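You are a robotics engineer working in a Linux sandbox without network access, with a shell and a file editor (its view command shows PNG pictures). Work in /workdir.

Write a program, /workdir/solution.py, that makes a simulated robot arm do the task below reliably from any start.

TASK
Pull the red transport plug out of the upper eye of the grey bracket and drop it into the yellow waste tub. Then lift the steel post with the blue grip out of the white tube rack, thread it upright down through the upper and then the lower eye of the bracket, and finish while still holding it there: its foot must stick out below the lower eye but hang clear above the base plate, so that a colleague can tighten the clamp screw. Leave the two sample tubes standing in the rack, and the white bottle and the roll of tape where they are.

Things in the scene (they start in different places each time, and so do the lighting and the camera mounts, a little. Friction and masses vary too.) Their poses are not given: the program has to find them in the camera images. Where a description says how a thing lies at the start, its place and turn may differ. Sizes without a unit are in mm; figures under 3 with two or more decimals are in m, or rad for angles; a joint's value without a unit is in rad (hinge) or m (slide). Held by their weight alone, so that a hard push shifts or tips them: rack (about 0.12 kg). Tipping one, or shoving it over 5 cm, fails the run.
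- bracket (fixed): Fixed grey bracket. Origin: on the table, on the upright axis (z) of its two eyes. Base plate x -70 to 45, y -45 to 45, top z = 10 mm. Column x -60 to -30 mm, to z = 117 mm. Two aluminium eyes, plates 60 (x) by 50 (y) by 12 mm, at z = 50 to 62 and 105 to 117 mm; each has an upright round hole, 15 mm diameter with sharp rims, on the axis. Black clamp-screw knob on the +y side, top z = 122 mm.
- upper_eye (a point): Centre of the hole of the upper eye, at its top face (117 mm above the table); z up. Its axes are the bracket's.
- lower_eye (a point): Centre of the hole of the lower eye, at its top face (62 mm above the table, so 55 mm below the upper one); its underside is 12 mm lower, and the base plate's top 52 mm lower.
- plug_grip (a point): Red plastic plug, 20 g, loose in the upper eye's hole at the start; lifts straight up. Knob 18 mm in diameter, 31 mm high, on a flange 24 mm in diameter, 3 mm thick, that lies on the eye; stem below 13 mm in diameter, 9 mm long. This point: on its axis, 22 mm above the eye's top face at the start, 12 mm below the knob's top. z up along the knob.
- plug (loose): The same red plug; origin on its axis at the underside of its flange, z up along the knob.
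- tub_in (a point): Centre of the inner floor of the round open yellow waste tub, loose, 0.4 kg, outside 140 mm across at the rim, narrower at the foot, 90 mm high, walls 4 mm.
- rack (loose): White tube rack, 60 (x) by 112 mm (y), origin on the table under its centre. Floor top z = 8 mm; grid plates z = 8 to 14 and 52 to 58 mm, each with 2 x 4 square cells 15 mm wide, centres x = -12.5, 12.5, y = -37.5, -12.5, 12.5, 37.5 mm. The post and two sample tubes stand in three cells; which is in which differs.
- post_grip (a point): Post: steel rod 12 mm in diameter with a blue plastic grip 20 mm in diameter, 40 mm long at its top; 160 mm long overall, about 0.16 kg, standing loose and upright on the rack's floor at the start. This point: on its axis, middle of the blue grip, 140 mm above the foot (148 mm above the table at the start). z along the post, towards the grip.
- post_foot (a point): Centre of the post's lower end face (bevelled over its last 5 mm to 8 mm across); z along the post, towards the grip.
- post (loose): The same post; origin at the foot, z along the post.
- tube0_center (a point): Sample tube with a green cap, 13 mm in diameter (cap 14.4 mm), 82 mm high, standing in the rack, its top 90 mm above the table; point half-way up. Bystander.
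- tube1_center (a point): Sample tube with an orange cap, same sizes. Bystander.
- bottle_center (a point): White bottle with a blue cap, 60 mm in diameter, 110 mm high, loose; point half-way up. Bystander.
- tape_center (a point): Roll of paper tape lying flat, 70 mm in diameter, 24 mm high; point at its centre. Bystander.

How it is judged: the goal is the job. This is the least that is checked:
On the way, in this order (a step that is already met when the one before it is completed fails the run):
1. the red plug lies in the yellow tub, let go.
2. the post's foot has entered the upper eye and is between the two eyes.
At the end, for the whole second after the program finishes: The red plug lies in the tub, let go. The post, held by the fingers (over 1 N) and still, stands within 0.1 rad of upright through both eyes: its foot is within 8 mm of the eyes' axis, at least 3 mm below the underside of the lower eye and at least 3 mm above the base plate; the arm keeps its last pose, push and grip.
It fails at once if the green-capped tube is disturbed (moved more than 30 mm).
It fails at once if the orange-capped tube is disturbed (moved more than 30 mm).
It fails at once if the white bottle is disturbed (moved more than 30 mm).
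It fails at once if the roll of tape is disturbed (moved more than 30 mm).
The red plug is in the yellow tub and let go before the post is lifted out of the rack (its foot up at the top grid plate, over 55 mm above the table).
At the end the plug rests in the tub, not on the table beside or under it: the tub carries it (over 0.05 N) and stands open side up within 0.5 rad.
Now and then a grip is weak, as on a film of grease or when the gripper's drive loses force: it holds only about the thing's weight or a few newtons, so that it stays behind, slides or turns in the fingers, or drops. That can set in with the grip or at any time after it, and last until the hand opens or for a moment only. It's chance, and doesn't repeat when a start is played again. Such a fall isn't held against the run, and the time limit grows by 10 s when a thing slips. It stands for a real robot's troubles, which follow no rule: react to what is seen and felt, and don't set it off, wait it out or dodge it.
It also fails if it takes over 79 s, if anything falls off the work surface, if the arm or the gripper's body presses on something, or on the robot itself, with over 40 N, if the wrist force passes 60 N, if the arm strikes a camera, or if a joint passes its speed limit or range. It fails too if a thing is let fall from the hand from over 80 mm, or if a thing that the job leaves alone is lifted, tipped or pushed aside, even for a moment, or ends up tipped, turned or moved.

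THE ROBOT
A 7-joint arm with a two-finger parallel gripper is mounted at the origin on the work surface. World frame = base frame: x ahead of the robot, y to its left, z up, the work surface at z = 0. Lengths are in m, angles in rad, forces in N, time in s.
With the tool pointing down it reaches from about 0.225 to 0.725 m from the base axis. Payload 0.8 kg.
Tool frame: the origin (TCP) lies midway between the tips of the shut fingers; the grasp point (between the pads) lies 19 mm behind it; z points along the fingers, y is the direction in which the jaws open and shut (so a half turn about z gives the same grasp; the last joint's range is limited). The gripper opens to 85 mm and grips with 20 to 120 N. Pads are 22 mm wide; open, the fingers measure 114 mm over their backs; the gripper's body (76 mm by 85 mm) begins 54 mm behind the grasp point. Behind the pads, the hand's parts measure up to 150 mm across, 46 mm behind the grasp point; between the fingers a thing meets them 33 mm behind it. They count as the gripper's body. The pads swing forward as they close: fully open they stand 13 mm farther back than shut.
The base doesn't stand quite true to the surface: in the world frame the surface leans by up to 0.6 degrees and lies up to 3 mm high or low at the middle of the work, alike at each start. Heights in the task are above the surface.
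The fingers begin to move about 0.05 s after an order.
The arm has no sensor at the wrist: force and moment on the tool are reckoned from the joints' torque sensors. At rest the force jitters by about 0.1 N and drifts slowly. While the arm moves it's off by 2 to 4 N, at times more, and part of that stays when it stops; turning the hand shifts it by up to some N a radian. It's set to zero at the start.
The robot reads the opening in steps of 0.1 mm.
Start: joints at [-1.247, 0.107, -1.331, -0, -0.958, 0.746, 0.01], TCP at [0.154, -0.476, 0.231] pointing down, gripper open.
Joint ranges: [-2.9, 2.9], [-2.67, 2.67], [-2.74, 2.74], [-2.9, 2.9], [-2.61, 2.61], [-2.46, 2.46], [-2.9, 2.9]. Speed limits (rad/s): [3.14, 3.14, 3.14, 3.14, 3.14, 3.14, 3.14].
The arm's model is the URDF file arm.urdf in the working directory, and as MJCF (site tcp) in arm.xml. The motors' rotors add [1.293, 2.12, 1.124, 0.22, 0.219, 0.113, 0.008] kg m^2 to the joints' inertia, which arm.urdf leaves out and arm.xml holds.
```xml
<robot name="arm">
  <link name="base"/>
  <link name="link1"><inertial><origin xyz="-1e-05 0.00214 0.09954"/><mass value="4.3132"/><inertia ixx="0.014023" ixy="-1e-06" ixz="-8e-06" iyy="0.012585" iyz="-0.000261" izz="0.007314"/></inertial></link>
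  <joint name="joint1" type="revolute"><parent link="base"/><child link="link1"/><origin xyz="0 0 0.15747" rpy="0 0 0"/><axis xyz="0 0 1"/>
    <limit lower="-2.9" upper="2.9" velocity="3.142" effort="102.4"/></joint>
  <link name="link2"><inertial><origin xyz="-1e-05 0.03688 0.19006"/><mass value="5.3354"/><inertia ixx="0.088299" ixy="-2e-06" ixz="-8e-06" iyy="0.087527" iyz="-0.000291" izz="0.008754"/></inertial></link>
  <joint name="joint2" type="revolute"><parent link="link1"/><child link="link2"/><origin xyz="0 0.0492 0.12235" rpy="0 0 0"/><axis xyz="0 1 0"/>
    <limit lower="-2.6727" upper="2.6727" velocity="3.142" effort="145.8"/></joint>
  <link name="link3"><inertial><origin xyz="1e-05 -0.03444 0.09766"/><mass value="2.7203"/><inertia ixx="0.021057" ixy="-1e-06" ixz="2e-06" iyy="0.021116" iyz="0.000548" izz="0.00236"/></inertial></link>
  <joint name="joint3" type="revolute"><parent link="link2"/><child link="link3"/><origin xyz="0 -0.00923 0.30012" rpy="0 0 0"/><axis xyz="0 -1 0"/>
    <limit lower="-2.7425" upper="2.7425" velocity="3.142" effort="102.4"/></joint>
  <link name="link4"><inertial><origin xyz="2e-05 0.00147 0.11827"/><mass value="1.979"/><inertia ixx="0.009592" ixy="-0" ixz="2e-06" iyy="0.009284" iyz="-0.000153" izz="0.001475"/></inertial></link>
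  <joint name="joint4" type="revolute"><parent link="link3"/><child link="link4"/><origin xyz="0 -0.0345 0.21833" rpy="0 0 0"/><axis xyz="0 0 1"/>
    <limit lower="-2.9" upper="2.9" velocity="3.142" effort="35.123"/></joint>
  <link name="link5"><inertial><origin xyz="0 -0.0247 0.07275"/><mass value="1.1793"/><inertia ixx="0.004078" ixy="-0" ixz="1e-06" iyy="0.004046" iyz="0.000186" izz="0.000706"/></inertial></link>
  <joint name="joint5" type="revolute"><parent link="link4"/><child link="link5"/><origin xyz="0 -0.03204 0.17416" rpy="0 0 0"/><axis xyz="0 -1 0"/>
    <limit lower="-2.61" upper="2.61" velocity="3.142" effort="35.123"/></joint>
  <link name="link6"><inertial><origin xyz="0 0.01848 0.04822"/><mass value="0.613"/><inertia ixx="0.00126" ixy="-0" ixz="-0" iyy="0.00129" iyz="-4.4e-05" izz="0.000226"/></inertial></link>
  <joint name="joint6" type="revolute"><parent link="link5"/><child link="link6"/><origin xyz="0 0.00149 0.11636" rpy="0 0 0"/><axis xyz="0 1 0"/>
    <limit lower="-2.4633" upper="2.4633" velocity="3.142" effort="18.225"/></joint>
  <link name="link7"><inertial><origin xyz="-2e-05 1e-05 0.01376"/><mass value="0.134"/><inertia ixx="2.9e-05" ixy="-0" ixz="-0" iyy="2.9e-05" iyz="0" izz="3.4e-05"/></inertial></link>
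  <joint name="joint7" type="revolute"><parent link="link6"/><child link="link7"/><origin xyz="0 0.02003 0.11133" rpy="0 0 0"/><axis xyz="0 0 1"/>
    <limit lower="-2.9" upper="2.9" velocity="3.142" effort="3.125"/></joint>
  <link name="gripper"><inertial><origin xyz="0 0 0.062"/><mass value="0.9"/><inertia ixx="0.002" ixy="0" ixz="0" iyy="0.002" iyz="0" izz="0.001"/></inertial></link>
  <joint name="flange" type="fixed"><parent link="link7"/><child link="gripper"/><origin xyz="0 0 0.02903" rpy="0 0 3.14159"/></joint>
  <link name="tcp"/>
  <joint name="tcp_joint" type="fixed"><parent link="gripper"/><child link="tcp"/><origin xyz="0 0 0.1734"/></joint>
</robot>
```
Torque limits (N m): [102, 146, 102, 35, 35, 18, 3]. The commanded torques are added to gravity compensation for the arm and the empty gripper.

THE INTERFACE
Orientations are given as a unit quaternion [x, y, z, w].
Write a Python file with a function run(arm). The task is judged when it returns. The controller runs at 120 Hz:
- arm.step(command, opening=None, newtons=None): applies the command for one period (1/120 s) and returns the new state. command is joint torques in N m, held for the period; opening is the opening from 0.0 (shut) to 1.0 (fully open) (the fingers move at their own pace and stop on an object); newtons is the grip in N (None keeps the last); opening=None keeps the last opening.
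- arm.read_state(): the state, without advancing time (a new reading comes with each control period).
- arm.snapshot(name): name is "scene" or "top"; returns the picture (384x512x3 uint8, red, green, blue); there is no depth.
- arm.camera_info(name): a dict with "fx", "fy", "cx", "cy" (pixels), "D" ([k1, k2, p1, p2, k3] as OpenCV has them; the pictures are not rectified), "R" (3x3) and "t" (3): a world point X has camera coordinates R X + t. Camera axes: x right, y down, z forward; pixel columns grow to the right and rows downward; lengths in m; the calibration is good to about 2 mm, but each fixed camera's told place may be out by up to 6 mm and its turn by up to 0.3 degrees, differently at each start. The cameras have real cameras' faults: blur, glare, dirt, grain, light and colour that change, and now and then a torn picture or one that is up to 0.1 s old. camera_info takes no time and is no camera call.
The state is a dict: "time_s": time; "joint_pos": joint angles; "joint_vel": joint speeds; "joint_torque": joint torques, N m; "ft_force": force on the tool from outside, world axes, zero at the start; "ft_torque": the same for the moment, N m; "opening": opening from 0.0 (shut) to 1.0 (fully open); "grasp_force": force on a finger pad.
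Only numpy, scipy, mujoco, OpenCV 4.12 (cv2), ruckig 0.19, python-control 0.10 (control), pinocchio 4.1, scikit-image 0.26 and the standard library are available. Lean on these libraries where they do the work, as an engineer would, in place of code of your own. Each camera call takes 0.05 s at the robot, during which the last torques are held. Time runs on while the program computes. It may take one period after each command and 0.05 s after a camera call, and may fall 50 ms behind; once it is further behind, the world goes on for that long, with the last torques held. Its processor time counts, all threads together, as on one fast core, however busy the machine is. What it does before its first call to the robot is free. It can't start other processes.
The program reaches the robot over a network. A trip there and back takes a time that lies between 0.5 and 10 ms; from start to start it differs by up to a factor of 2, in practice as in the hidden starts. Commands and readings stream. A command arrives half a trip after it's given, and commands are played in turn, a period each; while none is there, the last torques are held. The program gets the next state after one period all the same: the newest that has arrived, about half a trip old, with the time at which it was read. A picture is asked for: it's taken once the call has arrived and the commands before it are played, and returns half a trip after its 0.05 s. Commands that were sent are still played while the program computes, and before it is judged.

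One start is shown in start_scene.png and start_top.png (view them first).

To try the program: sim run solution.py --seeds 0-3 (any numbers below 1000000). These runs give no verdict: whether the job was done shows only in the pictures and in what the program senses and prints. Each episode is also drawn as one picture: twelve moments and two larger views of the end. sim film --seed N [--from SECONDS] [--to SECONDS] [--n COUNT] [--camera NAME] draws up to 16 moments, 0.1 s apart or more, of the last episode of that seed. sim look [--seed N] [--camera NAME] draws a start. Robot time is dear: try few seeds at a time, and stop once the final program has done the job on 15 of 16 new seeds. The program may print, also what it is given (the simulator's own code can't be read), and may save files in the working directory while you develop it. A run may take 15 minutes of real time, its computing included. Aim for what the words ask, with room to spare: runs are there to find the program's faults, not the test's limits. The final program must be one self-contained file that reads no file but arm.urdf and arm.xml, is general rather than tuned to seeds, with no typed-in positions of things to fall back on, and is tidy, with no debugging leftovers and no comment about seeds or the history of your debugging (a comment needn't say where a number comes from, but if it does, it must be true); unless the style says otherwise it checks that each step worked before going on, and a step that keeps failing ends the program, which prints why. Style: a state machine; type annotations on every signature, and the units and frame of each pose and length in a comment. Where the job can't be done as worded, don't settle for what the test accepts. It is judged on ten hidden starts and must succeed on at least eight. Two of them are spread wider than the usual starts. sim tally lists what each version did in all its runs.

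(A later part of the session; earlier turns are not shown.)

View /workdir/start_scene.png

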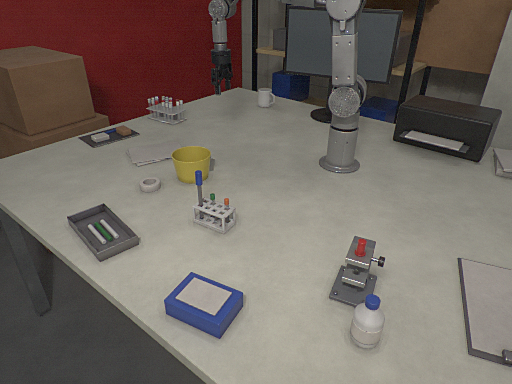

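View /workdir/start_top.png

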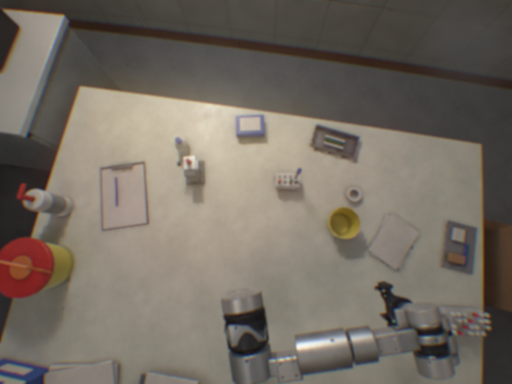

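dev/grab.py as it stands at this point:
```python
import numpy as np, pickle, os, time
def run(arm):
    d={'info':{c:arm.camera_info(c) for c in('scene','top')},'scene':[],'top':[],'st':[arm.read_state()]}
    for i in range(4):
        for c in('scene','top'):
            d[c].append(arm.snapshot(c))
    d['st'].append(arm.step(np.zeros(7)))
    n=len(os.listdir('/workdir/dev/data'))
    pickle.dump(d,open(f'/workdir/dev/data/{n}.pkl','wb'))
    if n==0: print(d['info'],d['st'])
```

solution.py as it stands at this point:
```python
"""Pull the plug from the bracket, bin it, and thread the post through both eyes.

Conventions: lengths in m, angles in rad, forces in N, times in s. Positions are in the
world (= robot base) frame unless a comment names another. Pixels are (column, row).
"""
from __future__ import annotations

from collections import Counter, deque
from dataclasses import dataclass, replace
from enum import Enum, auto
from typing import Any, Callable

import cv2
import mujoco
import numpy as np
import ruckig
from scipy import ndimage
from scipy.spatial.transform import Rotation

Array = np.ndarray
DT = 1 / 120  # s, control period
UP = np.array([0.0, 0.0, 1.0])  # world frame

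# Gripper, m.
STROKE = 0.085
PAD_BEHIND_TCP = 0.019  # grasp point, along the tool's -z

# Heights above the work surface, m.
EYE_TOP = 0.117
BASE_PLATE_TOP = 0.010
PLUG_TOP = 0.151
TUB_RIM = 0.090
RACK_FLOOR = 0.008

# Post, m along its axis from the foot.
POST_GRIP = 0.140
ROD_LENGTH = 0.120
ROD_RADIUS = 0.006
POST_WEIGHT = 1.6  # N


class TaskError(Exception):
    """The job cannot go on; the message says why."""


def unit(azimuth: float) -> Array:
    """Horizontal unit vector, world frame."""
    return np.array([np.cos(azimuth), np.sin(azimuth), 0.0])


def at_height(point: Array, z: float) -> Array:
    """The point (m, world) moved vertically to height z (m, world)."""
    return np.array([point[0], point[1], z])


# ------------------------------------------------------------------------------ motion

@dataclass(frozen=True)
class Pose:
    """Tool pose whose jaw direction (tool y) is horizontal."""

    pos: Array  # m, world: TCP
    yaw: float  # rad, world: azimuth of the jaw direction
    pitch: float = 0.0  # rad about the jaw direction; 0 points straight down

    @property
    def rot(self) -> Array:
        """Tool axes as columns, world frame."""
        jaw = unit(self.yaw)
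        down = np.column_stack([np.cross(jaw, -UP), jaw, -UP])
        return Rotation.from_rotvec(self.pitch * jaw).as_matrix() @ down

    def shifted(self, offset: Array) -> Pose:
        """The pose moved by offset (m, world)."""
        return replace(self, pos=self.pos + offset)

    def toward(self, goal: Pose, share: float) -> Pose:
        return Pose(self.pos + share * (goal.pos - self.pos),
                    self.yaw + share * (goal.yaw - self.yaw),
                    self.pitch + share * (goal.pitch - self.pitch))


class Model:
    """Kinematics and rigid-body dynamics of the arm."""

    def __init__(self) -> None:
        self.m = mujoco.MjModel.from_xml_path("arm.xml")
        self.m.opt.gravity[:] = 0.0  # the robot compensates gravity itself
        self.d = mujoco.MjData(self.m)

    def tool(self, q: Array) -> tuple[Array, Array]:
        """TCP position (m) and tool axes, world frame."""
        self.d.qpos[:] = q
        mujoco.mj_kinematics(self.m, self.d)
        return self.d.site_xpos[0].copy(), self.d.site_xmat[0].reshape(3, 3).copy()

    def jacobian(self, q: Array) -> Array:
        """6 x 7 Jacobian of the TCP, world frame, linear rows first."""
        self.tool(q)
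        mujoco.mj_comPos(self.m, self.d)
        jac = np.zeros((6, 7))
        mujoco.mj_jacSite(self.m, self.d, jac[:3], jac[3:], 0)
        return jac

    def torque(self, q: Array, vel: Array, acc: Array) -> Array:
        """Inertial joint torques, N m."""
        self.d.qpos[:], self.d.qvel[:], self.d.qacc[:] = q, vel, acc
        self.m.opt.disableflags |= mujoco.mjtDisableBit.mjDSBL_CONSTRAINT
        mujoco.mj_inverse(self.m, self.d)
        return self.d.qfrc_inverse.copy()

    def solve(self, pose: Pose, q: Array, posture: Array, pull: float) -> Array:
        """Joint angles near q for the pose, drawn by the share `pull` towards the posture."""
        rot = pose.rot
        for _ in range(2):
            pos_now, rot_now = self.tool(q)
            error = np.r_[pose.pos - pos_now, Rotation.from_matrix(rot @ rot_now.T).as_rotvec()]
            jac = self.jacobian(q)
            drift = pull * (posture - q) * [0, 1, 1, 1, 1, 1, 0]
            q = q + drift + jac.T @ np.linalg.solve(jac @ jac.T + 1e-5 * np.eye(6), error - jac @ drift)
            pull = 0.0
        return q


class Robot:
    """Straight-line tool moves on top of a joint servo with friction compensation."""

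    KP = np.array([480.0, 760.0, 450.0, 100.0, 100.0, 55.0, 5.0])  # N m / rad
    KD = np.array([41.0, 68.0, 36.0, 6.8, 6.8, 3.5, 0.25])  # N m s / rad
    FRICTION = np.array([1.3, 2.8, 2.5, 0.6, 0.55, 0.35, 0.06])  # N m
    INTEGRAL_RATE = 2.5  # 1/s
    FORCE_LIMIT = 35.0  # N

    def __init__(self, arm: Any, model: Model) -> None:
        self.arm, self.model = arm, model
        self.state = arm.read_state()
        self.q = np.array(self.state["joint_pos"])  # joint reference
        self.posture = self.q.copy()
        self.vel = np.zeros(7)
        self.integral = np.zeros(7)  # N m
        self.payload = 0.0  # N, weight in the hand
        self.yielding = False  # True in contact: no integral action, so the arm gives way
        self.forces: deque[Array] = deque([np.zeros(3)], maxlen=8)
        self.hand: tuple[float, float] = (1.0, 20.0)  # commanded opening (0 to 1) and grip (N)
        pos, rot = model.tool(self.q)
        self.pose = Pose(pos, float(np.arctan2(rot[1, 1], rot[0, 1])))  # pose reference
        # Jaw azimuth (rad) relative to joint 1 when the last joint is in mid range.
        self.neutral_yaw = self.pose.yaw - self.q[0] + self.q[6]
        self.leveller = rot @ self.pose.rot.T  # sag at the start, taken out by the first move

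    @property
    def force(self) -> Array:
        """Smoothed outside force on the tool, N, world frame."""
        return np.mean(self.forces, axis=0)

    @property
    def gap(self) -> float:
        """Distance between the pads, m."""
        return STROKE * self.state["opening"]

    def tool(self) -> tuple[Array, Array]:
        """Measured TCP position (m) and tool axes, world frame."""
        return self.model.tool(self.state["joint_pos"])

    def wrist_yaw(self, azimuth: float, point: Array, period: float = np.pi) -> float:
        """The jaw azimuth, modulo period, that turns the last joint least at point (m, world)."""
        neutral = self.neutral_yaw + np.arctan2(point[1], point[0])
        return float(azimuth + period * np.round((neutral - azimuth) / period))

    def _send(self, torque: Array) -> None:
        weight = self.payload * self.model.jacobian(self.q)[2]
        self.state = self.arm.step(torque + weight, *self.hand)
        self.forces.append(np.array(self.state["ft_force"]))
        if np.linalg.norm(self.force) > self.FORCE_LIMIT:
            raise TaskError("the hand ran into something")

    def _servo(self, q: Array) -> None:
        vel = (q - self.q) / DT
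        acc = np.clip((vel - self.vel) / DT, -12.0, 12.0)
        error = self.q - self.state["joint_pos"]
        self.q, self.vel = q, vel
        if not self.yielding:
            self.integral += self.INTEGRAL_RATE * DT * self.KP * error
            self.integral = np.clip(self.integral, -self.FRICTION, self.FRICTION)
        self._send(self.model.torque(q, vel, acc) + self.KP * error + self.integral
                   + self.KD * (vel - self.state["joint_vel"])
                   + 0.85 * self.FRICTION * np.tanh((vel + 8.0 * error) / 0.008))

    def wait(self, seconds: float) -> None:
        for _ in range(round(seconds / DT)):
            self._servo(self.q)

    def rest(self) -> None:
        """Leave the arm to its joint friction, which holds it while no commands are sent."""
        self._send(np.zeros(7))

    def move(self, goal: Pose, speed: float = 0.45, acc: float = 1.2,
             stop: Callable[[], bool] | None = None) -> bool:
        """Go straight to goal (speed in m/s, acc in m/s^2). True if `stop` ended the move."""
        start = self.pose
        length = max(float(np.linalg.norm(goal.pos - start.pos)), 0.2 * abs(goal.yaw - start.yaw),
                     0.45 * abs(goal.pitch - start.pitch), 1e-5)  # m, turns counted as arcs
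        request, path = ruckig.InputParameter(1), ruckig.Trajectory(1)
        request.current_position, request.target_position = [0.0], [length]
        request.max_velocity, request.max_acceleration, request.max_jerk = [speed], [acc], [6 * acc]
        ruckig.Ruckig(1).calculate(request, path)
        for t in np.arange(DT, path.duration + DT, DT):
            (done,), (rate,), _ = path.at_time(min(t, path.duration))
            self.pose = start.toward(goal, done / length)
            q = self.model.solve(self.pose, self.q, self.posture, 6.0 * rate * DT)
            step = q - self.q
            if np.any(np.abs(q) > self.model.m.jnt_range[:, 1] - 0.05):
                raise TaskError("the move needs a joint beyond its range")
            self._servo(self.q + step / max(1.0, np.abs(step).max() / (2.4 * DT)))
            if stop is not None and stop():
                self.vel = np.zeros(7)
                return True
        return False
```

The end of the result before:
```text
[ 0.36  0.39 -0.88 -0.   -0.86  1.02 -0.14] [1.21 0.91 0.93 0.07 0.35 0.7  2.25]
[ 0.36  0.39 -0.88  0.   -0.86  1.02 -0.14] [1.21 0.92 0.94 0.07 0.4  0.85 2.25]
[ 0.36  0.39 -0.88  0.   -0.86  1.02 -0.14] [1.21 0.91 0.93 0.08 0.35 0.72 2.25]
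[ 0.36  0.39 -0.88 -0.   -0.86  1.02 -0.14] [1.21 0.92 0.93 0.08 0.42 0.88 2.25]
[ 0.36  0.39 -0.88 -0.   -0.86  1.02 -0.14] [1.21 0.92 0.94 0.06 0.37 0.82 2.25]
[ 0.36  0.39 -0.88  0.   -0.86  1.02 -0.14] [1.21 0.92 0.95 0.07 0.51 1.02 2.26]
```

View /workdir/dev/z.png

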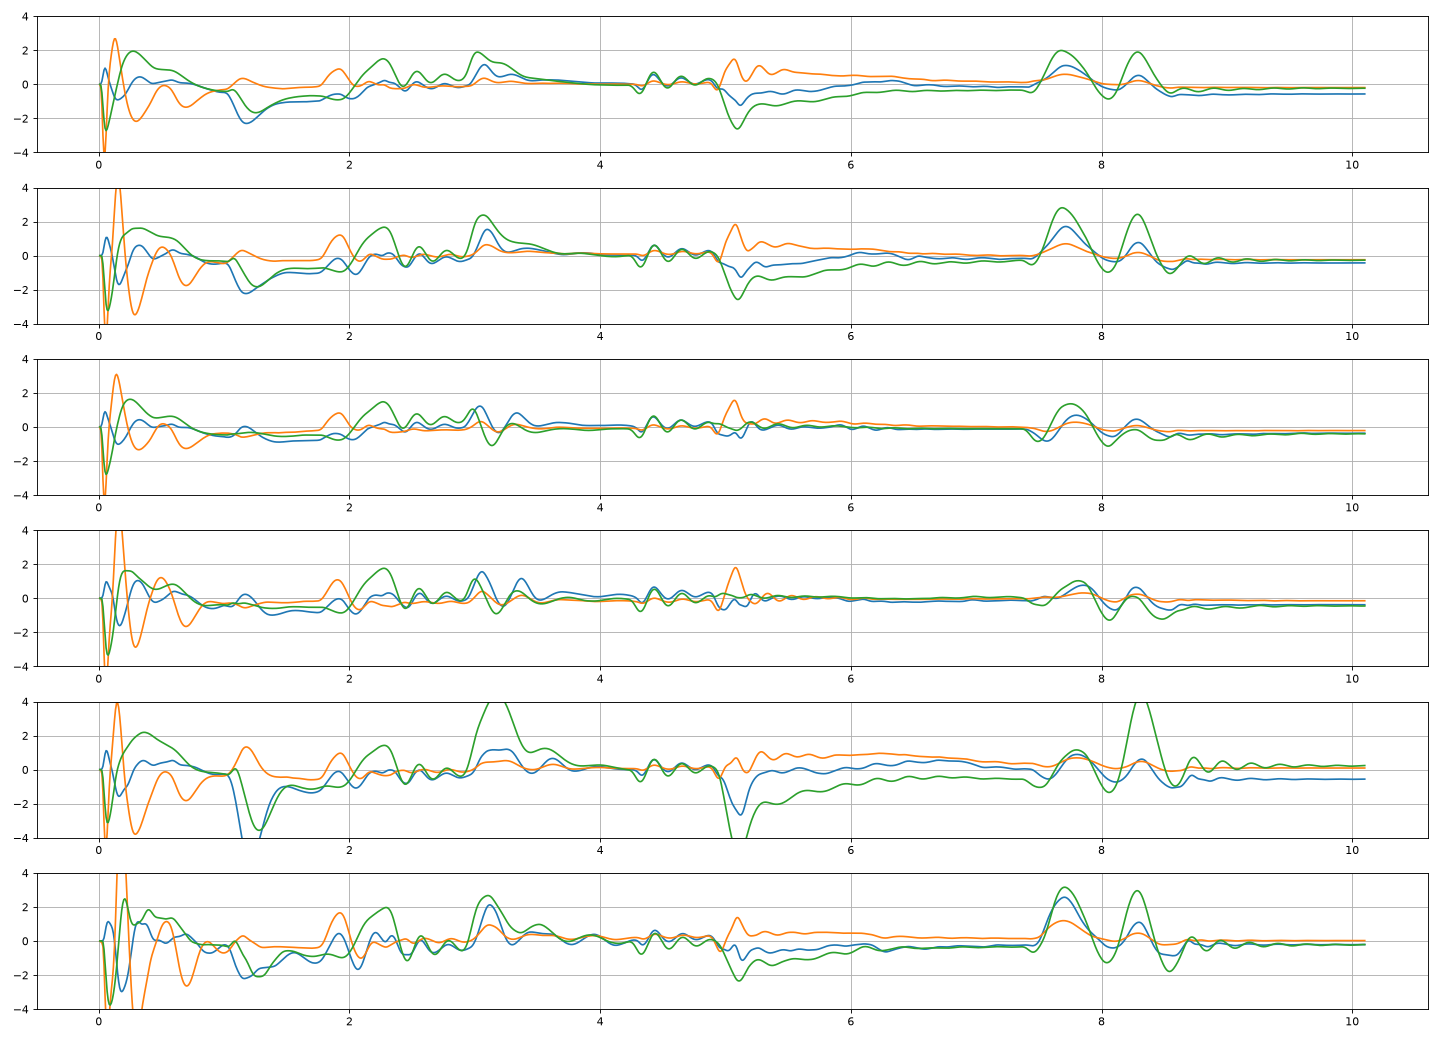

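```bash
cd /workdir; python - <<'E'
s=open('solution.py').read()
s=s.replace('''        self.leveller = rot @ self.pose.rot.T  # sag at the start, taken out by the first move
''','')
s=s.replace('''    def rest(self)''','''    def level(self) -> None:
        """Take out the tool's slight tilt at the start."""
        start, goal = self.q, self.model.solve(self.pose, self.q, self.posture, 0.0)
        for phase in np.linspace(0.0, np.pi, 40):
            self._servo(start + (goal - start) * (1 - np.cos(phase)) / 2)

    def rest(self)''')
s+='''

# ------------------------------------------------------------------------------ vision

@dataclass(frozen=True)
class Shape:
    """A coloured solid of revolution, described about a reference point on its axis."""

    colour: str
    parts: tuple[tuple[float, float, float, float], ...]  # m: (z0, radius0, z1, radius1)
    height: float  # m: reference point above the work surface at the start


PLUG = Shape("red", ((-0.014, 0.009, 0.017, 0.009), (-0.017, 0.012, -0.014, 0.012)), PLUG_TOP - 0.017)
GRIP = Shape("blue", ((-0.020, 0.010, 0.020, 0.010),), RACK_FLOOR + POST_GRIP)
TUB = Shape("yellow", ((-0.045, 0.056, 0.045, 0.070),), TUB_RIM / 2)


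@dataclass(frozen=True)
class Match:
    """A shape's silhouette found in a picture."""

    pixel: Array  # of the shape's reference point
    contrast: float  # colour strength over the surroundings; the table's brightness is 1
    fit: float  # correlation with the silhouette, up to 1


class Camera:
    """A fixed camera: its geometry and its latest picture."""

    def __init__(self, arm: Any, name: str, blur: float) -> None:
        self.arm, self.name, self.blur = arm, name, blur  # blur: pixels
        info = arm.camera_info(name)
        self.matrix = np.array([[info["fx"], 0, info["cx"]], [0, info["fy"], info["cy"]], [0, 0, 1.0]])
        self.distortion = np.array(info["D"], float)
        self.rot = np.array(info["R"], float)  # world to camera
        self.centre = -self.rot.T @ np.array(info["t"], float)  # m, world
        self.image = np.zeros((384, 512, 3), np.float32)

    def project(self, points: Array) -> Array:
        """Pixels of points (m, world; any leading shape)."""
        local = (np.reshape(points, (-1, 3)) - self.centre) @ self.rot.T
        pixels, _ = cv2.projectPoints(local, np.zeros(3), np.zeros(3), self.matrix, self.distortion)
        return pixels.reshape(*np.shape(points)[:-1], 2)

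    def ray(self, pixel: Array) -> Array:
        """Unit line of sight through a pixel, world frame."""
        flat = cv2.undistortPoints(np.array([[pixel]], float), self.matrix, self.distortion)
        ray = self.rot.T @ np.append(flat, 1.0)
        return ray / np.linalg.norm(ray)

    def on_level(self, pixel: Array, z: float) -> Array:
        """Where the pixel's line of sight meets height z (m, world)."""
        ray = self.ray(pixel)
        return self.centre + ray * (z - self.centre[2]) / ray[2]

    def anchor(self, pixel: Array, point: Array) -> None:
        """Correct the calibration so that a known point (m, world) appears at its pixel.

        The error may lie in the camera's place or in its turn, so each takes half.
        """
        ray, sight = self.ray(pixel), point - self.centre
        self.centre = self.centre + (sight - ray * (ray @ sight)) / 2
        turn, _ = Rotation.align_vectors([ray], [point - self.centre])
        self.rot = self.rot @ turn.as_matrix()

    def capture(self) -> None:
        """Take a picture, scaled so that the table is white whatever the light."""
        a, b, c = (self.arm.snapshot(self.name) for _ in range(3))
        median = np.maximum(np.minimum(a, b), np.minimum(np.maximum(a, b), c))  # drops a torn one
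        small = cv2.medianBlur(cv2.resize(median, None, fx=0.25, fy=0.25, interpolation=cv2.INTER_AREA), 31)
        table = cv2.resize(cv2.GaussianBlur(small.astype(np.float32), (0, 0), 2), median.shape[1::-1])
        self.image = median / np.maximum(table, 20.0)

    def tint(self, colour: str) -> Array:
        """How strongly each pixel shows the colour."""
        r, g, b = cv2.split(self.image)
        if colour == "red":
            return np.maximum(r - g - np.maximum(g - b, 0), 0)
        return np.maximum(b - np.maximum(r, g) if colour == "blue" else np.minimum(r, g) - b, 0)

    def match(self, tint: Array, shape: Shape, point: Array, axis: Array = UP, reach: int = 4) -> Match:
        """Find the shape within `reach` pixels of where it would be at point (m, world)."""
        side = np.linalg.svd(axis[None])[2][1:]
        angles = np.linspace(0, 2 * np.pi, 20, endpoint=False)
        ring = np.column_stack([np.cos(angles), np.sin(angles)]) @ side
        outlines = self.project(np.array([np.vstack([point + z0 * axis + r0 * ring, point + z1 * axis + r1 * ring])
                                          for z0, r0, z1, r1 in shape.parts]))
        corner = np.floor(outlines.min(axis=(0, 1))) - 4
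        width, height = (int(n) for n in np.ceil(outlines.max(axis=(0, 1))) + 5 - corner)
        fine = np.zeros((8 * height, 8 * width), np.uint8)
        for outline in outlines:
            cv2.fillConvexPoly(fine, cv2.convexHull(np.int32(8 * (outline - corner) + 4)), 255)
        template = cv2.resize(fine, (width, height), interpolation=cv2.INTER_AREA) / np.float32(255)
        template = cv2.GaussianBlur(template, (0, 0), self.blur)
        window = cv2.getRectSubPix(tint, (width + 2 * reach, height + 2 * reach),
                                   tuple(corner + [(width - 1) / 2, (height - 1) / 2]))
        response = cv2.matchTemplate(window, template, cv2.TM_CCOEFF)
        row, col = np.add(np.unravel_index(response[1:-1, 1:-1].argmax(), np.subtract(response.shape, 2)), 1)
        shift = np.array([col + vertex(response[row, col - 1:col + 2]),
                          row + vertex(response[row - 1:row + 2, col])]) - reach
        covariance = response[row, col] / template.size
        spread = window[row:row + height, col:col + width].std()
        return Match(self.project(point) + shift, float(covariance / template.var()),
                     float(covariance / (template.std() * spread + 1e-6)))

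    def spots(self, tint: Array, shape: Shape, z: float) -> list[Array]:
        """Pixels of the strongest blobs of the shape's size that are in reach at height z (m)."""
        sigma = max(1.5, 0.6 * shape.parts[0][1] * self.matrix[0, 0] / 1.1)  # pixels, at table range
        shrink = 4 if sigma > 6 else 1
        small = cv2.resize(tint, None, fx=1 / shrink, fy=1 / shrink, interpolation=cv2.INTER_AREA)
        blobs = cv2.GaussianBlur(small, (0, 0), sigma / shrink) - cv2.GaussianBlur(small, (0, 0), 3 * sigma / shrink)
        rows, cols = np.nonzero((blobs == cv2.dilate(blobs, np.ones((7, 7)))) & (blobs > 0.015))
        found = []
        for i in np.argsort(-blobs[rows, cols])[:150]:
            pixel = shrink * (np.array([cols[i], rows[i]]) + 0.5) - 0.5
            x, y, _ = self.on_level(pixel, z)
            if self.ray(pixel)[2] < 0 and 0.2 < np.hypot(x, y) < 0.8 and x > 0.1:
                found.append(pixel)
        return found[:10]


def vertex(values: Array) -> float:
    """Offset of the peak of the parabola through three samples, in samples."""
    bend = values[0] - 2 * values[1] + values[2]
    return float(np.clip((values[0] - values[2]) / (2 * bend), -1, 1)) if bend < 0 else 0.0


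def triangulate(cameras: tuple[Camera, Camera], pixels: tuple[Array, Array],
                z: float | None = None) -> tuple[Array, float]:
    """The point nearest both lines of sight and height z (m, world), and the miss (m)."""
    rows = [np.eye(3) - np.outer(ray, ray) for ray in map(Camera.ray, cameras, pixels)]
    targets = [row @ camera.centre for row, camera in zip(rows, cameras)]
    if z is not None:
        rows.append(1.5 * UP[None])
        targets.append(1.5 * np.array([z]))
    a, b = np.vstack(rows), np.concatenate(targets)
    point = np.linalg.lstsq(a, b, rcond=None)[0]
    return point, float(np.linalg.norm(a @ point - b))


@dataclass(frozen=True)
class Sighting:
    point: Array  # m, world: the shape's reference point
    pixels: tuple[Array, Array]  # in the scene and the top camera


def locate(cameras: tuple[Camera, Camera], shape: Shape, z: float) -> Sighting | None:
    """Find the upright shape whose reference point is at height z (m, world), in both cameras."""
    matches = []
    for camera in cameras:
        tint = camera.tint(shape.colour)
        reach = 12 if shape is TUB else 5
        found = [camera.match(tint, shape, camera.on_level(pixel, z), reach=reach)
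                 for pixel in camera.spots(tint, shape, z)]
        matches.append([m for m in found if m.fit > 0.45 and m.contrast > 0.04])
    best, best_score = None, 0.0
    for a in matches[0]:
        for b in matches[1]:
            point, miss = triangulate(cameras, (a.pixel, b.pixel), z)
            score = np.sqrt(a.contrast * b.contrast) * a.fit * b.fit * np.exp(-(miss / 0.016) ** 2)
            if miss < 0.025 and score > best_score:
                best, best_score = Sighting(point, (a.pixel, b.pixel)), score
    return best
'''
open('solution.py','w').write(s)
E
cat > dev/t2.py <<'E'
import sys,pickle,time,glob;sys.path[:0]=['.','dev']
from solution import *
np.set_printoptions(precision=1,suppress=True,linewidth=200);cv2.setNumThreads(1)
class A:
    def __init__(s,d):s.d=d;s.i=0
    def camera_info(s,n):return s.d['info'][n]
    def snapshot(s,n):s.i+=1;return s.d[n][s.i%4]
tiles=[]
for n in range(len(glob.glob('dev/data/*.pkl'))):
    a=A(pickle.load(open(f'dev/data/{n}.pkl','rb')));cams=(Camera(a,'scene',.8),Camera(a,'top',1.4));t=time.process_time()
    for c in cams:c.capture()
    t1=time.process_time()-t;R=[locate(cams,s,s.height) for s in(PLUG,GRIP,TUB)];print(n,'%.0f %.0fms'%(t1*1e3,1e3*(time.process_time()-t)),end=' ');row=[]
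    for s,r in zip((PLUG,GRIP,TUB),R):
        if r is None: print('NONE',end=' ');continue
        ms=[c.match(c.tint(s.colour),s,c.on_level(p,s.height)) for c,p in zip(cams,r.pixels)]
        print(r.point*1e3,(cams[0].on_level(r.pixels[0],s.height)-cams[1].on_level(r.pixels[1],s.height))[:2]*1e3,' '.join('%.2f/%.2f'%(m.contrast,m.fit) for m in ms),end=' | ')
    print()
E
python dev/t2.py
```

```text
0 21 217ms [572.8 339.9 134.7] [-3.9 -2.6] 0.31/0.84 0.47/0.96 | [ 547.4 -256.3  148.3] [-1.3 -3.1] 0.34/0.90 0.37/0.94 | [516.1   2.9  45.8] [-7.5  1. ] 0.37/0.93 0.31/0.86 | 
1 13 264ms [ 623.8 -192.4  133.1] [ 2.2 10.7] 0.55/0.94 0.48/0.96 | [548.2   8.9 147.1] [3.8 8.3] 0.38/0.91 0.26/0.90 | [551.9 256.7  43.6] [6.3 8.3] 0.39/0.94 0.32/0.96 | 
2 13 253ms [512.3 216.3 131.9] [18.6 -2. ] 0.31/0.84 0.50/0.96 | [ 589.9 -194.6  146. ] [16.3  3.3] 0.27/0.88 0.36/0.95 | [609.   69.6  43.3] [13.7 -0.4] 0.35/0.90 0.46/0.97 | 
3 10 313ms [ 620.5 -228.2  134.8] [-3.8 -7.3] 0.30/0.81 0.41/0.94 | [563.4 -68.3 149. ] [-6.2 -5.2] 0.14/0.76 0.34/0.96 | [588.  281.8  45.7] [-5.7  0.8] 0.25/0.92 0.42/0.96 | 
4 15 358ms [522.8  81.3 134. ] [-3.1  5.3] 0.43/0.92 0.40/0.93 | [646.  230.5 148.3] [-3.8  3. ] 0.25/0.89 0.24/0.86 | [ 498.1 -167.5   45. ] [-2.9  5.5] 0.41/0.95 0.38/0.97 | 
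5 15 320ms [ 541.1 -246.3  134.2] [ 0.9 -6.6] 0.48/0.91 0.50/0.96 | [606.6  -5.5 148. ] [ 1.1 -2.2] 0.31/0.89 0.33/0.93 | [405.  170.8  45.1] [-1.3  0.8] 0.32/0.92 0.28/0.94 | 
6 15 376ms [ 504.1 -150.9  133.8] [ 2.7 -2.6] 0.27/0.86 0.48/0.96 | [554.  361.1 147.7] [ 2.7 -1.1] 0.12/0.84 0.31/0.92 | [624.9  68.8  44.9] [ 1.5 -1.3] 0.31/0.92 0.45/0.97 | 
7 15 373ms [ 451.3 -146.3  134. ] [-2.7  5.7] 0.57/0.95 0.46/0.94 | [460.5 137.8 147.7] [0.1 4.4] 0.41/0.94 0.32/0.91 | [581.7 276.7  44.3] [2.  5.8] 0.38/0.95 0.33/0.95 | 
8 15 362ms [ 529.3 -142.1  133.2] [5.8 3.4] 0.19/0.79 0.39/0.91 | [486.  226.6 146. ] [13.5  6.6] 0.19/0.83 0.40/0.95 | [617.6  74.6  44. ] [6.8 2.2] 0.30/0.94 0.53/0.97 | 
9 15 381ms [476.3 361.7 134.4] [-3.3 -0. ] 0.21/0.78 0.30/0.90 | [ 428.7 -278.3  147.9] [-0.8  3.8] 0.36/0.93 0.30/0.91 | [ 650.7 -107.1   45.3] [-4.2  3.2] 0.33/0.93 0.35/0.96 | 
10 16 355ms [444.  151.2 132.8] [7.8 5.3] 0.35/0.89 0.45/0.95 | [ 468.7 -297.1  147.1] [6.7 5.9] 0.33/0.90 0.38/0.92 | [627.1  69.   44. ] [5.1 6. ] 0.37/0.90 0.49/0.97 | 
11 9 219ms [467.8  96.3 133.3] [ 8.7 -4.3] 0.24/0.82 0.42/0.95 | [ 480.6 -371.7  147.4] [ 8.3 -6.4] 0.25/0.88 0.21/0.89 | [596.2 234.7  44.3] [ 8.4 -4.7] 0.35/0.94 0.36/0.97 | 
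12 11 237ms [424.5 239.2 132.4] [14.5  0.9] 0.29/0.83 0.42/0.92 | [459.3 -13.  146.7] [11.1  2.4] 0.24/0.89 0.37/0.95 | [ 685.6 -146.2   44.6] [ 5.  -3.3] 0.30/0.92 0.44/0.96 | 
13 12 261ms [657.7  56.1 133.2] [5.  3.2] 0.45/0.89 0.35/0.92 | [ 560.4 -284.6  147. ] [5.2 8.6] 0.27/0.87 0.25/0.91 | [473.5 152.2  44. ] [7.1 1.7] 0.37/0.93 0.33/0.95 | 
14 11 214ms [541.9 -77.9 135.1] [-9.8 -0.3] 0.51/0.92 0.52/0.96 | [ 624.9 -244.7  149.3] [-10.8  -1.1] 0.35/0.93 0.32/0.95 | [468.3 159.7  45.9] [-8.6  0.9] 0.36/0.94 0.23/0.90 | 
15 10 235ms [487.6 -91.2 132.6] [ 6.7 12.2] 0.34/0.88 0.35/0.93 | [619.5 -98.6 146.9] [ 3.4 13.1] 0.26/0.88 0.31/0.93 | [555.4 171.4  43.8] [6.7 4.9] 0.34/0.93 0.42/0.97 | 
16 11 218ms [ 554.1 -114.4  131. ] [16.5 20.1] 0.12/0.74 0.44/0.94 | [421.4 112.4 144.8] [21.8 15. ] 0.18/0.82 0.41/0.94 | [574.7 170.6  41.9] [17.6 11.8] 0.23/0.91 0.45/0.97 | 
17 10 215ms [523.8  17.2 132.7] [11.7  0.1] 0.41/0.91 0.51/0.95 | [ 590.3 -198.2  146.6] [12.   0.5] 0.28/0.91 0.31/0.94 | [407.9 180.8  43.6] [10.9  2. ] 0.29/0.92 0.36/0.96 | 
18 11 284ms [ 591.3 -112.8  134.8] [-5.1 -3.7] 0.24/0.86 0.35/0.90 | [430.7 -89.1 149.2] [-8.9 -5.9] 0.21/0.85 0.31/0.91 | [416.7 318.2  46.1] [-6.8 -3.5] 0.31/0.94 0.38/0.96 | 
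19 18 294ms [440.7  70.1 132. ] [12.9  9.7] 0.21/0.88 0.42/0.95 | [633.8 267.9 146.3] [9.9 6.8] 0.19/0.79 0.42/0.94 | [ 414.6 -310.6   43.9] [6.3 8.4] 0.30/0.94 0.44/0.96 | 
20 9 250ms [584.5 126.5 133.2] [3.1 6.9] 0.17/0.80 0.53/0.95 | [ 614.5 -211.8  147.8] [-1.8  7.4] 0.14/0.80 0.40/0.92 | [439.4   5.5  45.3] [-3.7  1.9] 0.17/0.74 0.39/0.97 | 
21 10 218ms [ 636.3 -265.1  134.6] [-5.6  0.9] 0.40/0.93 0.43/0.97 | [496.  150.5 148.7] [-3.6 -4.6] 0.29/0.93 0.28/0.90 | [496.4 282.6  46.2] [-6.7 -5.4] 0.20/0.89 0.31/0.96 | 
22 9 238ms [ 363.4 -296.7  133.6] [0.9 8.2] 0.62/0.95 0.43/0.94 | [ 541.6 -145.   147.2] [ 2.3 10.9] 0.42/0.95 0.37/0.93 | [572.8 303.2  44.4] [1.  6.9] 0.38/0.94 0.32/0.95 | 
23 9 258ms [554.7 301.6 132.9] [4.6 7.9] 0.44/0.90 0.38/0.93 | [595.4 -43.7 147.3] [ 0.6 10.9] 0.36/0.91 0.31/0.88 | [ 624.2 -253.9   44.1] [4.3 5.9] 0.35/0.93 0.29/0.95 |
```

```bash
cd /workdir; python - <<'E'
s=open('solution.py').read()
s=s.replace('''        return Pose(self.pos + share * (goal.pos - self.pos),
                    self.yaw + share * (goal.yaw - self.yaw),
                    self.pitch + share * (goal.pitch - self.pitch))
''','''        """The pose part of the way to goal, on an arc about the base axis."""
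        a, b = (np.array([np.hypot(*p.pos[:2]), np.arctan2(p.pos[1], p.pos[0]), p.pos[2], p.yaw, p.pitch])
                for p in (self, goal))
        radius, azimuth, z, yaw, pitch = a + share * (b - a)
        return Pose(radius * unit(azimuth) + z * UP, yaw, pitch)
''')
s=s.replace('Straight-line tool moves','Tool moves').replace('Go straight to goal','Go to goal')
s=s.replace('''

# ------------------------------------------------------------------------------ vision
''','''
    def travel(self, goal: Pose, height: float, stop: Callable[[], bool] | None = None,
               speed: float = 0.45, acc: float = 1.2) -> bool:
        """Rise to the TCP height (m, world), cross over, and come down to goal."""
        legs = [replace(goal, pos=at_height(goal.pos, max(height, goal.pos[2])))]
        if self.pose.pos[2] < height - 0.002:
            legs.insert(0, replace(self.pose, pos=at_height(self.pose.pos, height)))
        if goal.pos[2] < height:
            legs.append(goal)
        return any(self.move(leg, speed, acc, stop) for leg in legs)

    def push(self, offset: Array, force: float, speed: float, zero: Array | None = None) -> bool:
        """Move by offset (m, world). True if an opposing force (N, over `zero`) stopped it."""
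        direction = offset / np.linalg.norm(offset)
        zero = self.force if zero is None else zero
        return self.move(self.pose.shifted(offset), speed, 0.4,
                         lambda: (zero - self.force) @ direction > force)

    def set_gap(self, gap: float, seconds: float = 0.0) -> None:
        """Order the pads to a gap (m) and wait."""
        self.hand = (gap / STROKE, 20.0)
        self.wait(seconds)

    def grip(self, newtons: float) -> float:
        """Close slowly, giving way sideways to a thing that is off centre. Returns the gap (m)."""
        self.yielding = True
        zero, jaw, gap = self.force, unit(self.pose.yaw), self.gap
        squeezed = 0.0  # s
        for _ in range(round(2.5 / DT)):
            gap = max(0.0, gap - 0.05 * DT)
            self.hand = (gap / STROKE, newtons)
            side = (self.force - zero) @ jaw
            self.pose = self.pose.shifted(jaw * DT * np.clip(0.008 * (side - np.clip(side, -1.5, 1.5)), -0.03, 0.03))
            self._servo(self.model.solve(self.pose, self.q, self.posture, 0.0))
            squeezed += DT * (gap < self.gap - 0.004 or gap == 0.0)
            if squeezed > 0.35:
                break
        self.hand = (0.0, newtons)
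        self.yielding = False
        return self.gap


# ------------------------------------------------------------------------------ vision
''')
s+='''

@dataclass(frozen=True)
class Hold:
    """How the post sits between the pads."""

    grip: Array  # m, tool frame: middle of the blue grip
    tilt: float  # rad about tool y; 0 when the foot points along the fingers

    @property
    def axis(self) -> Array:
        """Unit vector from foot to grip, tool frame."""
        return np.array([-np.sin(self.tilt), 0.0, -np.cos(self.tilt)])

    @property
    def across(self) -> Array:
        """Unit vector across the post in the pads' plane, tool frame."""
        return np.array([np.cos(self.tilt), 0.0, -np.sin(self.tilt)])

    @property
    def foot(self) -> Array:
        """The post's foot, m, tool frame."""
        return self.grip - POST_GRIP * self.axis

    def pose(self, foot: Array, yaw: float) -> Pose:
        """Tool pose that holds the post upright with its foot at the point (m, world)."""
        pose = Pose(foot, yaw, -self.tilt)
        return pose.shifted(-pose.rot @ self.foot)


def fit_rod(camera: Camera, hold: Hold, views: list[tuple[Array, Array, Array]]) -> Hold | None:
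    """Correct the hold's sideways offset and tilt from two pictures of the rod in different places.

    Each view is (picture, TCP position in m, tool axes), world frame. The background
    cancels in the pictures' difference, which leaves the rod.
    """
    step = 0.0005  # m across the rod
    across = np.arange(-0.060, 0.060, step)  # m from the assumed axis
    along = np.arange(-0.125, -0.040, 0.003)  # m from the middle of the grip
    grid = hold.grip + along[:, None, None] * hold.axis + across[:, None] * hold.across
    change = cv2.GaussianBlur(views[0][0] - views[1][0], (0, 0), 0.5).mean(axis=2)
    strips = []
    for _, pos, rot in views:
        corners = camera.project(pos + grid[:, ::239] @ rot.T)
        pixels = camera.project(pos + grid @ rot.T).astype(np.float32)
        strips.append(np.tanh(np.abs(cv2.remap(change, pixels, None, cv2.INTER_CUBIC)) / 0.2))
    width = round(2 * ROD_RADIUS / step) + 1
    bands = [2 * (ndimage.uniform_filter1d(s, width) - ndimage.uniform_filter1d(s, 2 * width - 1)) for s in strips]
    slopes = np.arange(-0.30, 0.30, 0.005)
    offsets = np.arange(-0.018, 0.018, step)  # m, at the middle of the grip
    cols = (offsets[None, :, None] + slopes[:, None, None] * along - across[0]) / step
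    rows = np.broadcast_to(np.arange(len(along)), cols.shape)
    scores = [ndimage.map_coordinates(band, [rows, cols], order=1).mean(axis=2) for band in bands]
    total = scores[0] + scores[1]
    i, j = np.unravel_index(total.argmax(), total.shape)
    if min(scores[0][i, j], scores[1][i, j]) < 0.08:
        return None
    return Hold(hold.grip + offsets[j] * hold.across, hold.tilt - float(np.arctan(slopes[i])))


# ------------------------------------------------------------------------------- the job

class State(Enum):
    SURVEY = auto()
    TOUCH_PLUG = auto()
    GAUGE_HOLE = auto()
    PULL_PLUG = auto()
    BIN_PLUG = auto()
    FIND_PLUG = auto()
    TAKE_POST = auto()
    INSPECT_POST = auto()
    THREAD_POST = auto()
    CHECK_POST = auto()
    FIND_POST = auto()
    DONE = auto()


class Job:
    """The state machine. Each state's method does one step, checks it, and names the next state."""

    MAX_VISITS = 4  # per state
    TRAVEL_HEIGHT = 0.215  # m above the surface: TCP, clear of the standing post
    CARRY_HEIGHT = 0.160  # m above the surface: the post's foot, clear of the bracket
    FINAL_HEIGHT = 0.030  # m above the surface: the post's foot, midway in its window
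    OPEN_GAP = 0.050  # m
    PLUG_FORCE, POST_FORCE = 40.0, 80.0  # N

    def __init__(self, arm: Any, model: Model) -> None:
        self.robot = Robot(arm, model)
        self.scene, self.top = Camera(arm, "scene", 0.8), Camera(arm, "top", 1.4)
        self.cameras = (self.scene, self.top)
        self.surface = 0.0  # m, world: height of the work surface
        self.eye = np.zeros(3)  # m, world: centre of the upper eye's top face
        self.tub = np.zeros(3)  # m, world: middle of the tub
        self.post = np.zeros(3)  # m, world: middle of the blue grip
        self.plug_pixels: tuple[Array, ...] = ()  # the plug at the start, in each camera
        self.hold = Hold(np.zeros(3), 0.0)

    def run(self) -> None:
        state, visits = State.SURVEY, Counter()
        while state is not State.DONE:
            visits[state] += 1
            if visits[state] > self.MAX_VISITS:
                raise TaskError(f"{state.name} was tried {self.MAX_VISITS} times without getting further")
            print(f"{self.robot.state['time_s']:5.1f} s  {state.name}")
            state = getattr(self, state.name.lower())()

    # -- helpers

    def look(self, *cameras: Camera) -> None:
        self.robot.wait(0.25)
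        self.robot.rest()
        for camera in cameras:
            camera.capture()

    def step_back_and_look(self, next_stop: Array) -> None:
        """Swing the arm out of both cameras' way, on the side nearer next_stop (m, world)."""
        side = 1.0 if self.robot.pose.pos[1] + next_stop[1] > 0 else -1.0
        point = 0.36 * unit(1.1 * side) + 0.25 * UP  # m, world
        self.robot.travel(Pose(point, self.robot.wrist_yaw(self.robot.pose.yaw, point)),
                          self.surface + self.TRAVEL_HEIGHT)
        self.look(*self.cameras)

    def bearing(self, point: Array) -> float:
        """Azimuth (rad, world) from a point (m, world) to the scene camera."""
        x, y, _ = self.scene.centre - point
        return float(np.arctan2(y, x))

    def yaws(self, point: Array) -> tuple[float, float]:
        """Jaw azimuths (rad) along and across the scene camera's line of sight to a point (m, world)."""
        along = self.robot.wrist_yaw(self.bearing(point), point)
        return along, self.robot.wrist_yaw(along + np.pi / 2, point)

    def dropped(self) -> bool:
        return self.robot.gap < 0.008

    def foot(self) -> Array:
        """Where the held post's foot is, m, world."""
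        pos, rot = self.robot.tool()
        return pos + rot @ self.hold.foot

    def grip_plug(self, yaw: float) -> bool:
        """Come down around the plug's knob and close on it."""
        robot = self.robot
        robot.set_gap(self.OPEN_GAP)
        robot.move(Pose(at_height(self.eye, robot.pose.pos[2]), yaw))
        robot.wait(max(0.0, self.OPEN_GAP - robot.gap) / 0.14)
        if robot.push((self.eye[2] + 0.008 - robot.pose.pos[2]) * UP, 10.0, 0.10):
            return False
        robot.wait(0.15)
        return 0.014 < robot.grip(self.PLUG_FORCE) < 0.023

    def watch_grip(self) -> float | None:
        """Look at the blue grip between the fingers. Returns how far it slid (m) and updates the hold."""
        self.look(self.scene)
        pos, rot = self.robot.tool()
        point, axis = pos + rot @ self.hold.grip, rot @ self.hold.axis
        tint = self.scene.tint(GRIP.colour)
        found = max((self.scene.match(tint, GRIP, point + shift * axis, axis, 3)
                     for shift in np.arange(-0.036, 0.02, 0.012)), key=lambda m: m.contrast)
        print('grip', found)
        if found.fit < 0.45 or found.contrast < 0.02:
            return None
        here = self.scene.project(point)
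        rise = (self.scene.project(point + 0.01 * axis) - here) / 0.01  # pixels per m
        slid = float((found.pixel - here) @ rise / (rise @ rise))
        print('slid', slid, found.pixel - here)
        self.hold = replace(self.hold, grip=self.hold.grip + slid * self.hold.axis)
        return slid

    # -- states

    def survey(self) -> State:
        """Find the plug, the tub and the post from the start pose."""
        self.look(*self.cameras)
        plug, tub, post = (locate(self.cameras, shape, shape.height) for shape in (PLUG, TUB, GRIP))
        if plug is None or tub is None or post is None:
            print("not seen:", [n for n, s in (("plug", plug), ("tub", tub), ("post", post)) if s is None])
            return State.SURVEY
        self.eye, self.tub, self.post = at_height(plug.point, EYE_TOP), tub.point, post.point
        self.plug_pixels, self.tub_pixels = plug.pixels, tub.pixels
        print(self.eye, self.tub, self.post)
        return State.TOUCH_PLUG

    def touch_plug(self) -> State:
        """Feel the plug's top with shut fingers, which gives the true height of the work."""
        robot = self.robot
        robot.level()
        robot.set_gap(0.0)
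        robot.travel(Pose(at_height(self.eye, PLUG_TOP + 0.012), self.yaws(self.eye)[0]), self.TRAVEL_HEIGHT)
        robot.wait(0.2)
        touched = robot.push(-0.022 * UP, 5.0, 0.02)
        height = robot.tool()[0][2]
        robot.move(replace(robot.pose, pos=at_height(self.eye, height + 0.008)))
        if not touched:
            self.step_back_and_look(self.eye)
            return State.SURVEY
        self.surface = height - PLUG_TOP
        self.eye = at_height(self.eye, self.surface + EYE_TOP)
        print('surface', self.surface)
        return State.GAUGE_HOLE

    def gauge_hole(self) -> State:
        """Find the hole's centre by pressing the plug against its wall, in two crossed grips."""
        robot = self.robot
        stem = np.array([0.0, 0.0, 0.012])  # m, tool frame
        for yaw in self.yaws(self.eye):
            if robot.state["grasp_force"] > 1.0:
                robot.set_gap(self.OPEN_GAP, 0.35)
            zero = robot.force
            if not self.grip_plug(yaw):
                robot.set_gap(self.OPEN_GAP, 0.35)
                self.step_back_and_look(self.eye)
                return State.SURVEY
            jaw, walls = unit(yaw), []
            robot.yielding = True
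            for side in (1.0, -1.0):
                if robot.push(0.025 * side * jaw, 5.0, 0.025, zero):
                    pos, rot = robot.tool()
                    walls.append((pos + rot @ stem - self.eye) @ jaw)
            print('walls', walls, robot.gap)
            if len(walls) < 2:
                raise TaskError("the plug meets no wall of the eye")
            self.eye = self.eye + np.mean(walls) * jaw
            robot.move(replace(robot.pose, pos=at_height(self.eye, robot.pose.pos[2])))
            robot.yielding = False
        print(self.eye)
        for camera, pixel in zip(self.cameras, self.plug_pixels):
            camera.anchor(pixel, self.eye + (PLUG.height - EYE_TOP) * UP)
        self.tub, _ = triangulate(self.cameras, self.tub_pixels, self.surface + TUB.height)
        return State.PULL_PLUG

    def pull_plug(self) -> State:
        """Lift the gripped plug straight out of the eye."""
        robot = self.robot
        robot.wait(0.1)
        robot.move(replace(robot.pose, pos=at_height(self.eye, self.surface + self.TRAVEL_HEIGHT)), 0.2, 0.5)
        return State.FIND_PLUG if self.dropped() else State.BIN_PLUG

    def bin_plug(self) -> State:
        """Lower the plug into the tub and let go just above its floor."""
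        robot = self.robot
        point = at_height(self.tub, self.surface + 0.055)
        robot.travel(Pose(point, robot.wrist_yaw(robot.pose.yaw, point)),
                     self.surface + self.TRAVEL_HEIGHT, self.dropped)
        if not self.dropped():
            robot.set_gap(0.036, 0.45)
        return State.FIND_PLUG

    def find_plug(self) -> State:
        self.step_back_and_look(self.post)
        return State.TAKE_POST

    def find_post(self) -> State:
        self.robot.payload = 0.0
        self.robot.set_gap(self.OPEN_GAP)
        self.step_back_and_look(self.post)
        return State.TAKE_POST

    def take_post(self) -> State:
        """Grip the standing post from above and lift it clear."""
        robot = self.robot
        post = locate(self.cameras, GRIP, self.surface + GRIP.height)
        if post is None:
            return State.FIND_POST
        self.post = at_height(post.point, self.surface + GRIP.height)
        print(post.point)
        self.hold = Hold(np.array([0.0, 0.0, -PAD_BEHIND_TCP]), 0.0)
        pose = self.hold.pose(self.post - POST_GRIP * UP, self.yaws(self.post)[0])
        robot.set_gap(self.OPEN_GAP)
        robot.travel(pose.shifted(0.06 * UP), pose.pos[2] + 0.06)
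        if robot.push(-0.06 * UP, 10.0, 0.12):
            return State.FIND_POST
        robot.wait(0.2)
        if not 0.016 < robot.grip(self.POST_FORCE) < 0.025:
            return State.FIND_POST
        robot.payload = POST_WEIGHT
        lifted = robot.pose.shifted((self.CARRY_HEIGHT - RACK_FLOOR) * UP)
        return State.FIND_POST if robot.move(lifted, 0.15, 0.4, self.dropped) else State.INSPECT_POST

    def inspect_post(self) -> State:
        """Show the rod to the scene camera above the bracket, to learn how it sits in the hand."""
        robot = self.robot
        foot = at_height(self.eye, self.surface + self.CARRY_HEIGHT)
        along = self.yaws(self.eye)[0]
        aside = 0.035 * unit(along + np.pi / 2)
        views = []
        for point in (foot + aside * np.sign(aside @ (self.foot() - foot)), foot):
            pose = self.hold.pose(point, along)
            if robot.travel(pose, pose.pos[2], self.dropped, 0.35, 0.8):
                return State.FIND_POST
            self.look(self.scene)
            views.append((self.scene.image, *robot.tool()))
        hold = fit_rod(self.scene, self.hold, views)
        print(hold)
        if hold is None:
            return State.INSPECT_POST
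        self.hold = hold
        return State.THREAD_POST

    def thread_post(self) -> State:
        """Lower the post through both eyes, feeling for the hole if the foot lands beside it."""
        robot = self.robot
        across = self.yaws(self.eye)[1]
        if robot.move(self.hold.pose(at_height(self.eye, self.surface + self.CARRY_HEIGHT), across),
                      stop=self.dropped):
            return State.FIND_POST
        self.watch_grip()
        for offset in [np.zeros(3)] + [0.004 * unit(k * np.pi / 3) for k in range(6)]:
            robot.move(self.hold.pose(self.eye + offset + 0.008 * UP, across), 0.15, 0.5)
            robot.wait(0.3)
            zero = robot.force
            robot.yielding = True
            blocked = robot.push(-0.026 * UP, 8.0, 0.03, zero)
            print('entry', blocked, self.foot() - self.eye, robot.force - zero)
            if not blocked:
                blocked = robot.push(-(EYE_TOP - 0.018 - self.FINAL_HEIGHT) * UP, 10.0, 0.04, zero)
                print('end', blocked, self.foot() - self.eye, robot.force - zero)
                robot.yielding = False
                return State.INSPECT_POST if blocked else State.CHECK_POST
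            robot.yielding = False
        return State.INSPECT_POST

    def check_post(self) -> State:
        self.watch_grip()
        print(self.foot() - self.eye)
        return State.DONE


def run(arm: Any) -> None:
    """Do the job, or print why it could not be done."""
    cv2.setNumThreads(1)
    try:
        Job(arm, Model()).run()
        print("done: the post hangs through both eyes")
    except TaskError as error:
        print(f"stopped: {error}")
'''
open('solution.py','w').write(s)
E
mkdir -p dev/logs; cat > dev/mk.sh <<'E'
#!/bin/bash
# builds dev/logged.py = solution + recorder
cd /workdir; cat solution.py dev/rec.py ${1:-/dev/null} > dev/logged.py
E
chmod +x dev/mk.sh; cat > dev/rec.py <<'E'

import pickle, os, traceback
np.set_printoptions(precision=4, suppress=True, linewidth=200)
class Rec:
    def __init__(s, a): s.a=a; s.L=[]; s.P=[]; s.job=None; s.hook=None
    def read_state(s): return s.a.read_state()
    def camera_info(s, n): return s.a.camera_info(n)
    def snapshot(s, n):
        p=s.a.snapshot(n); s.P.append((n, len(s.L), p)); return p
    def step(s, u, o=None, n=None):
        if s.hook: o,n=s.hook(s,o,n)
        st=s.a.step(u,o,n); s.L.append(dict(st,u=u,ref=s.job.robot.pose.pos,qr=s.job.robot.q,cmd=o)); return st
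HOOK=None
def run(arm):
    cv2.setNumThreads(1); m=Model(); r=Rec(arm); r.hook=HOOK; calls=[]; f=fit_rod
    def spy(c,h,v): calls.append((c.centre,c.rot,h.grip,h.tilt,v)); return f(c,h,v)
    globals()['fit_rod']=spy
    try:
        r.job=Job(r,m); r.job.run(); print('DONE')
    except Exception: print(traceback.format_exc()[-600:])
    j=r.job
    tag='%04d'%(abs(arm.camera_info('scene')['t'][0])*1e6%10000)
    pickle.dump(dict(L=r.L,P=r.P,rod=calls,info={c:arm.camera_info(c) for c in('scene','top')},eye=j.eye,tub=j.tub,surface=j.surface,cal=[(c.centre,c.rot) for c in j.cameras]),open(f'/workdir/dev/logs/{tag}.pkl','wb')); print('log',tag)
E
cat > dev/pl.py <<'E'
import sys,pickle;sys.path[:0]=['.'];from solution import *;import matplotlib.pyplot as plt
D=pickle.load(open(f'dev/logs/{sys.argv[1]}.pkl','rb'));L=D['L']
if len(sys.argv)>2:L=[l for l in L if float(sys.argv[2])<l['time_s']<float(sys.argv[3])]
g=lambda k:np.array([l[k] for l in L]);m=Model();t=g('time_s');P=np.array([m.tool(q)[0] for q in g('joint_pos')])
f,a=plt.subplots(5,1,figsize=(20,13),sharex=True);a[0].plot(t,P);a[1].plot(t,(P-g('ref'))*1e3);a[1].set_ylim(-8,8);a[2].plot(t,ndimage.uniform_filter1d(g('ft_force'),8,axis=0));a[3].plot(t,g('opening')*85,t,g('cmd')*85);a[4].plot(t,g('grasp_force'))
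for x in a:x.grid()
plt.tight_layout();plt.savefig('dev/z.png',dpi=90)
E
dev/mk.sh; time sim run dev/logged.py --seeds 0
```

```text
seed 0: ran (11.18 s, 0.13 s of it while the program computed)
  peaks (forces smoothed over 0.04 s; joint_speed as a share of its limit): {'wrist_N': 17.45, 'joint_speed': 0.28}
  printed:
      0.0 s  SURVEY
    [0.5728 0.3399 0.117 ] [0.5161 0.003  0.0459] [ 0.5473 -0.2563  0.1483]
      0.3 s  TOUCH_PLUG
    surface -0.004962133530371643
      5.9 s  GAUGE_HOLE
    walls [np.float64(-0.00040771756583057666)] 0.016598887587822016
    Traceback (most recent call last):
      File "/workdir/dev/logged.py", line 785, in run
        r.job=Job(r,m); r.job.run(); print('DONE')
                        ~~~~~~~~~^^
      File "/workdir/dev/logged.py", line 535, in run
        state = getattr(self, state.name.lower())()
      File "/workdir/dev/logged.py", line 652, in gauge_hole
        raise TaskError("the plug meets no wall of the eye")
    program.TaskError: the plug meets no wall of the eye
    
    log 6634
seed 0 drawn, picture: /workdir/pics/film_26_0.png
1 run

real	0m37.462s
user	0m0.095s
sys	0m0.013s
```

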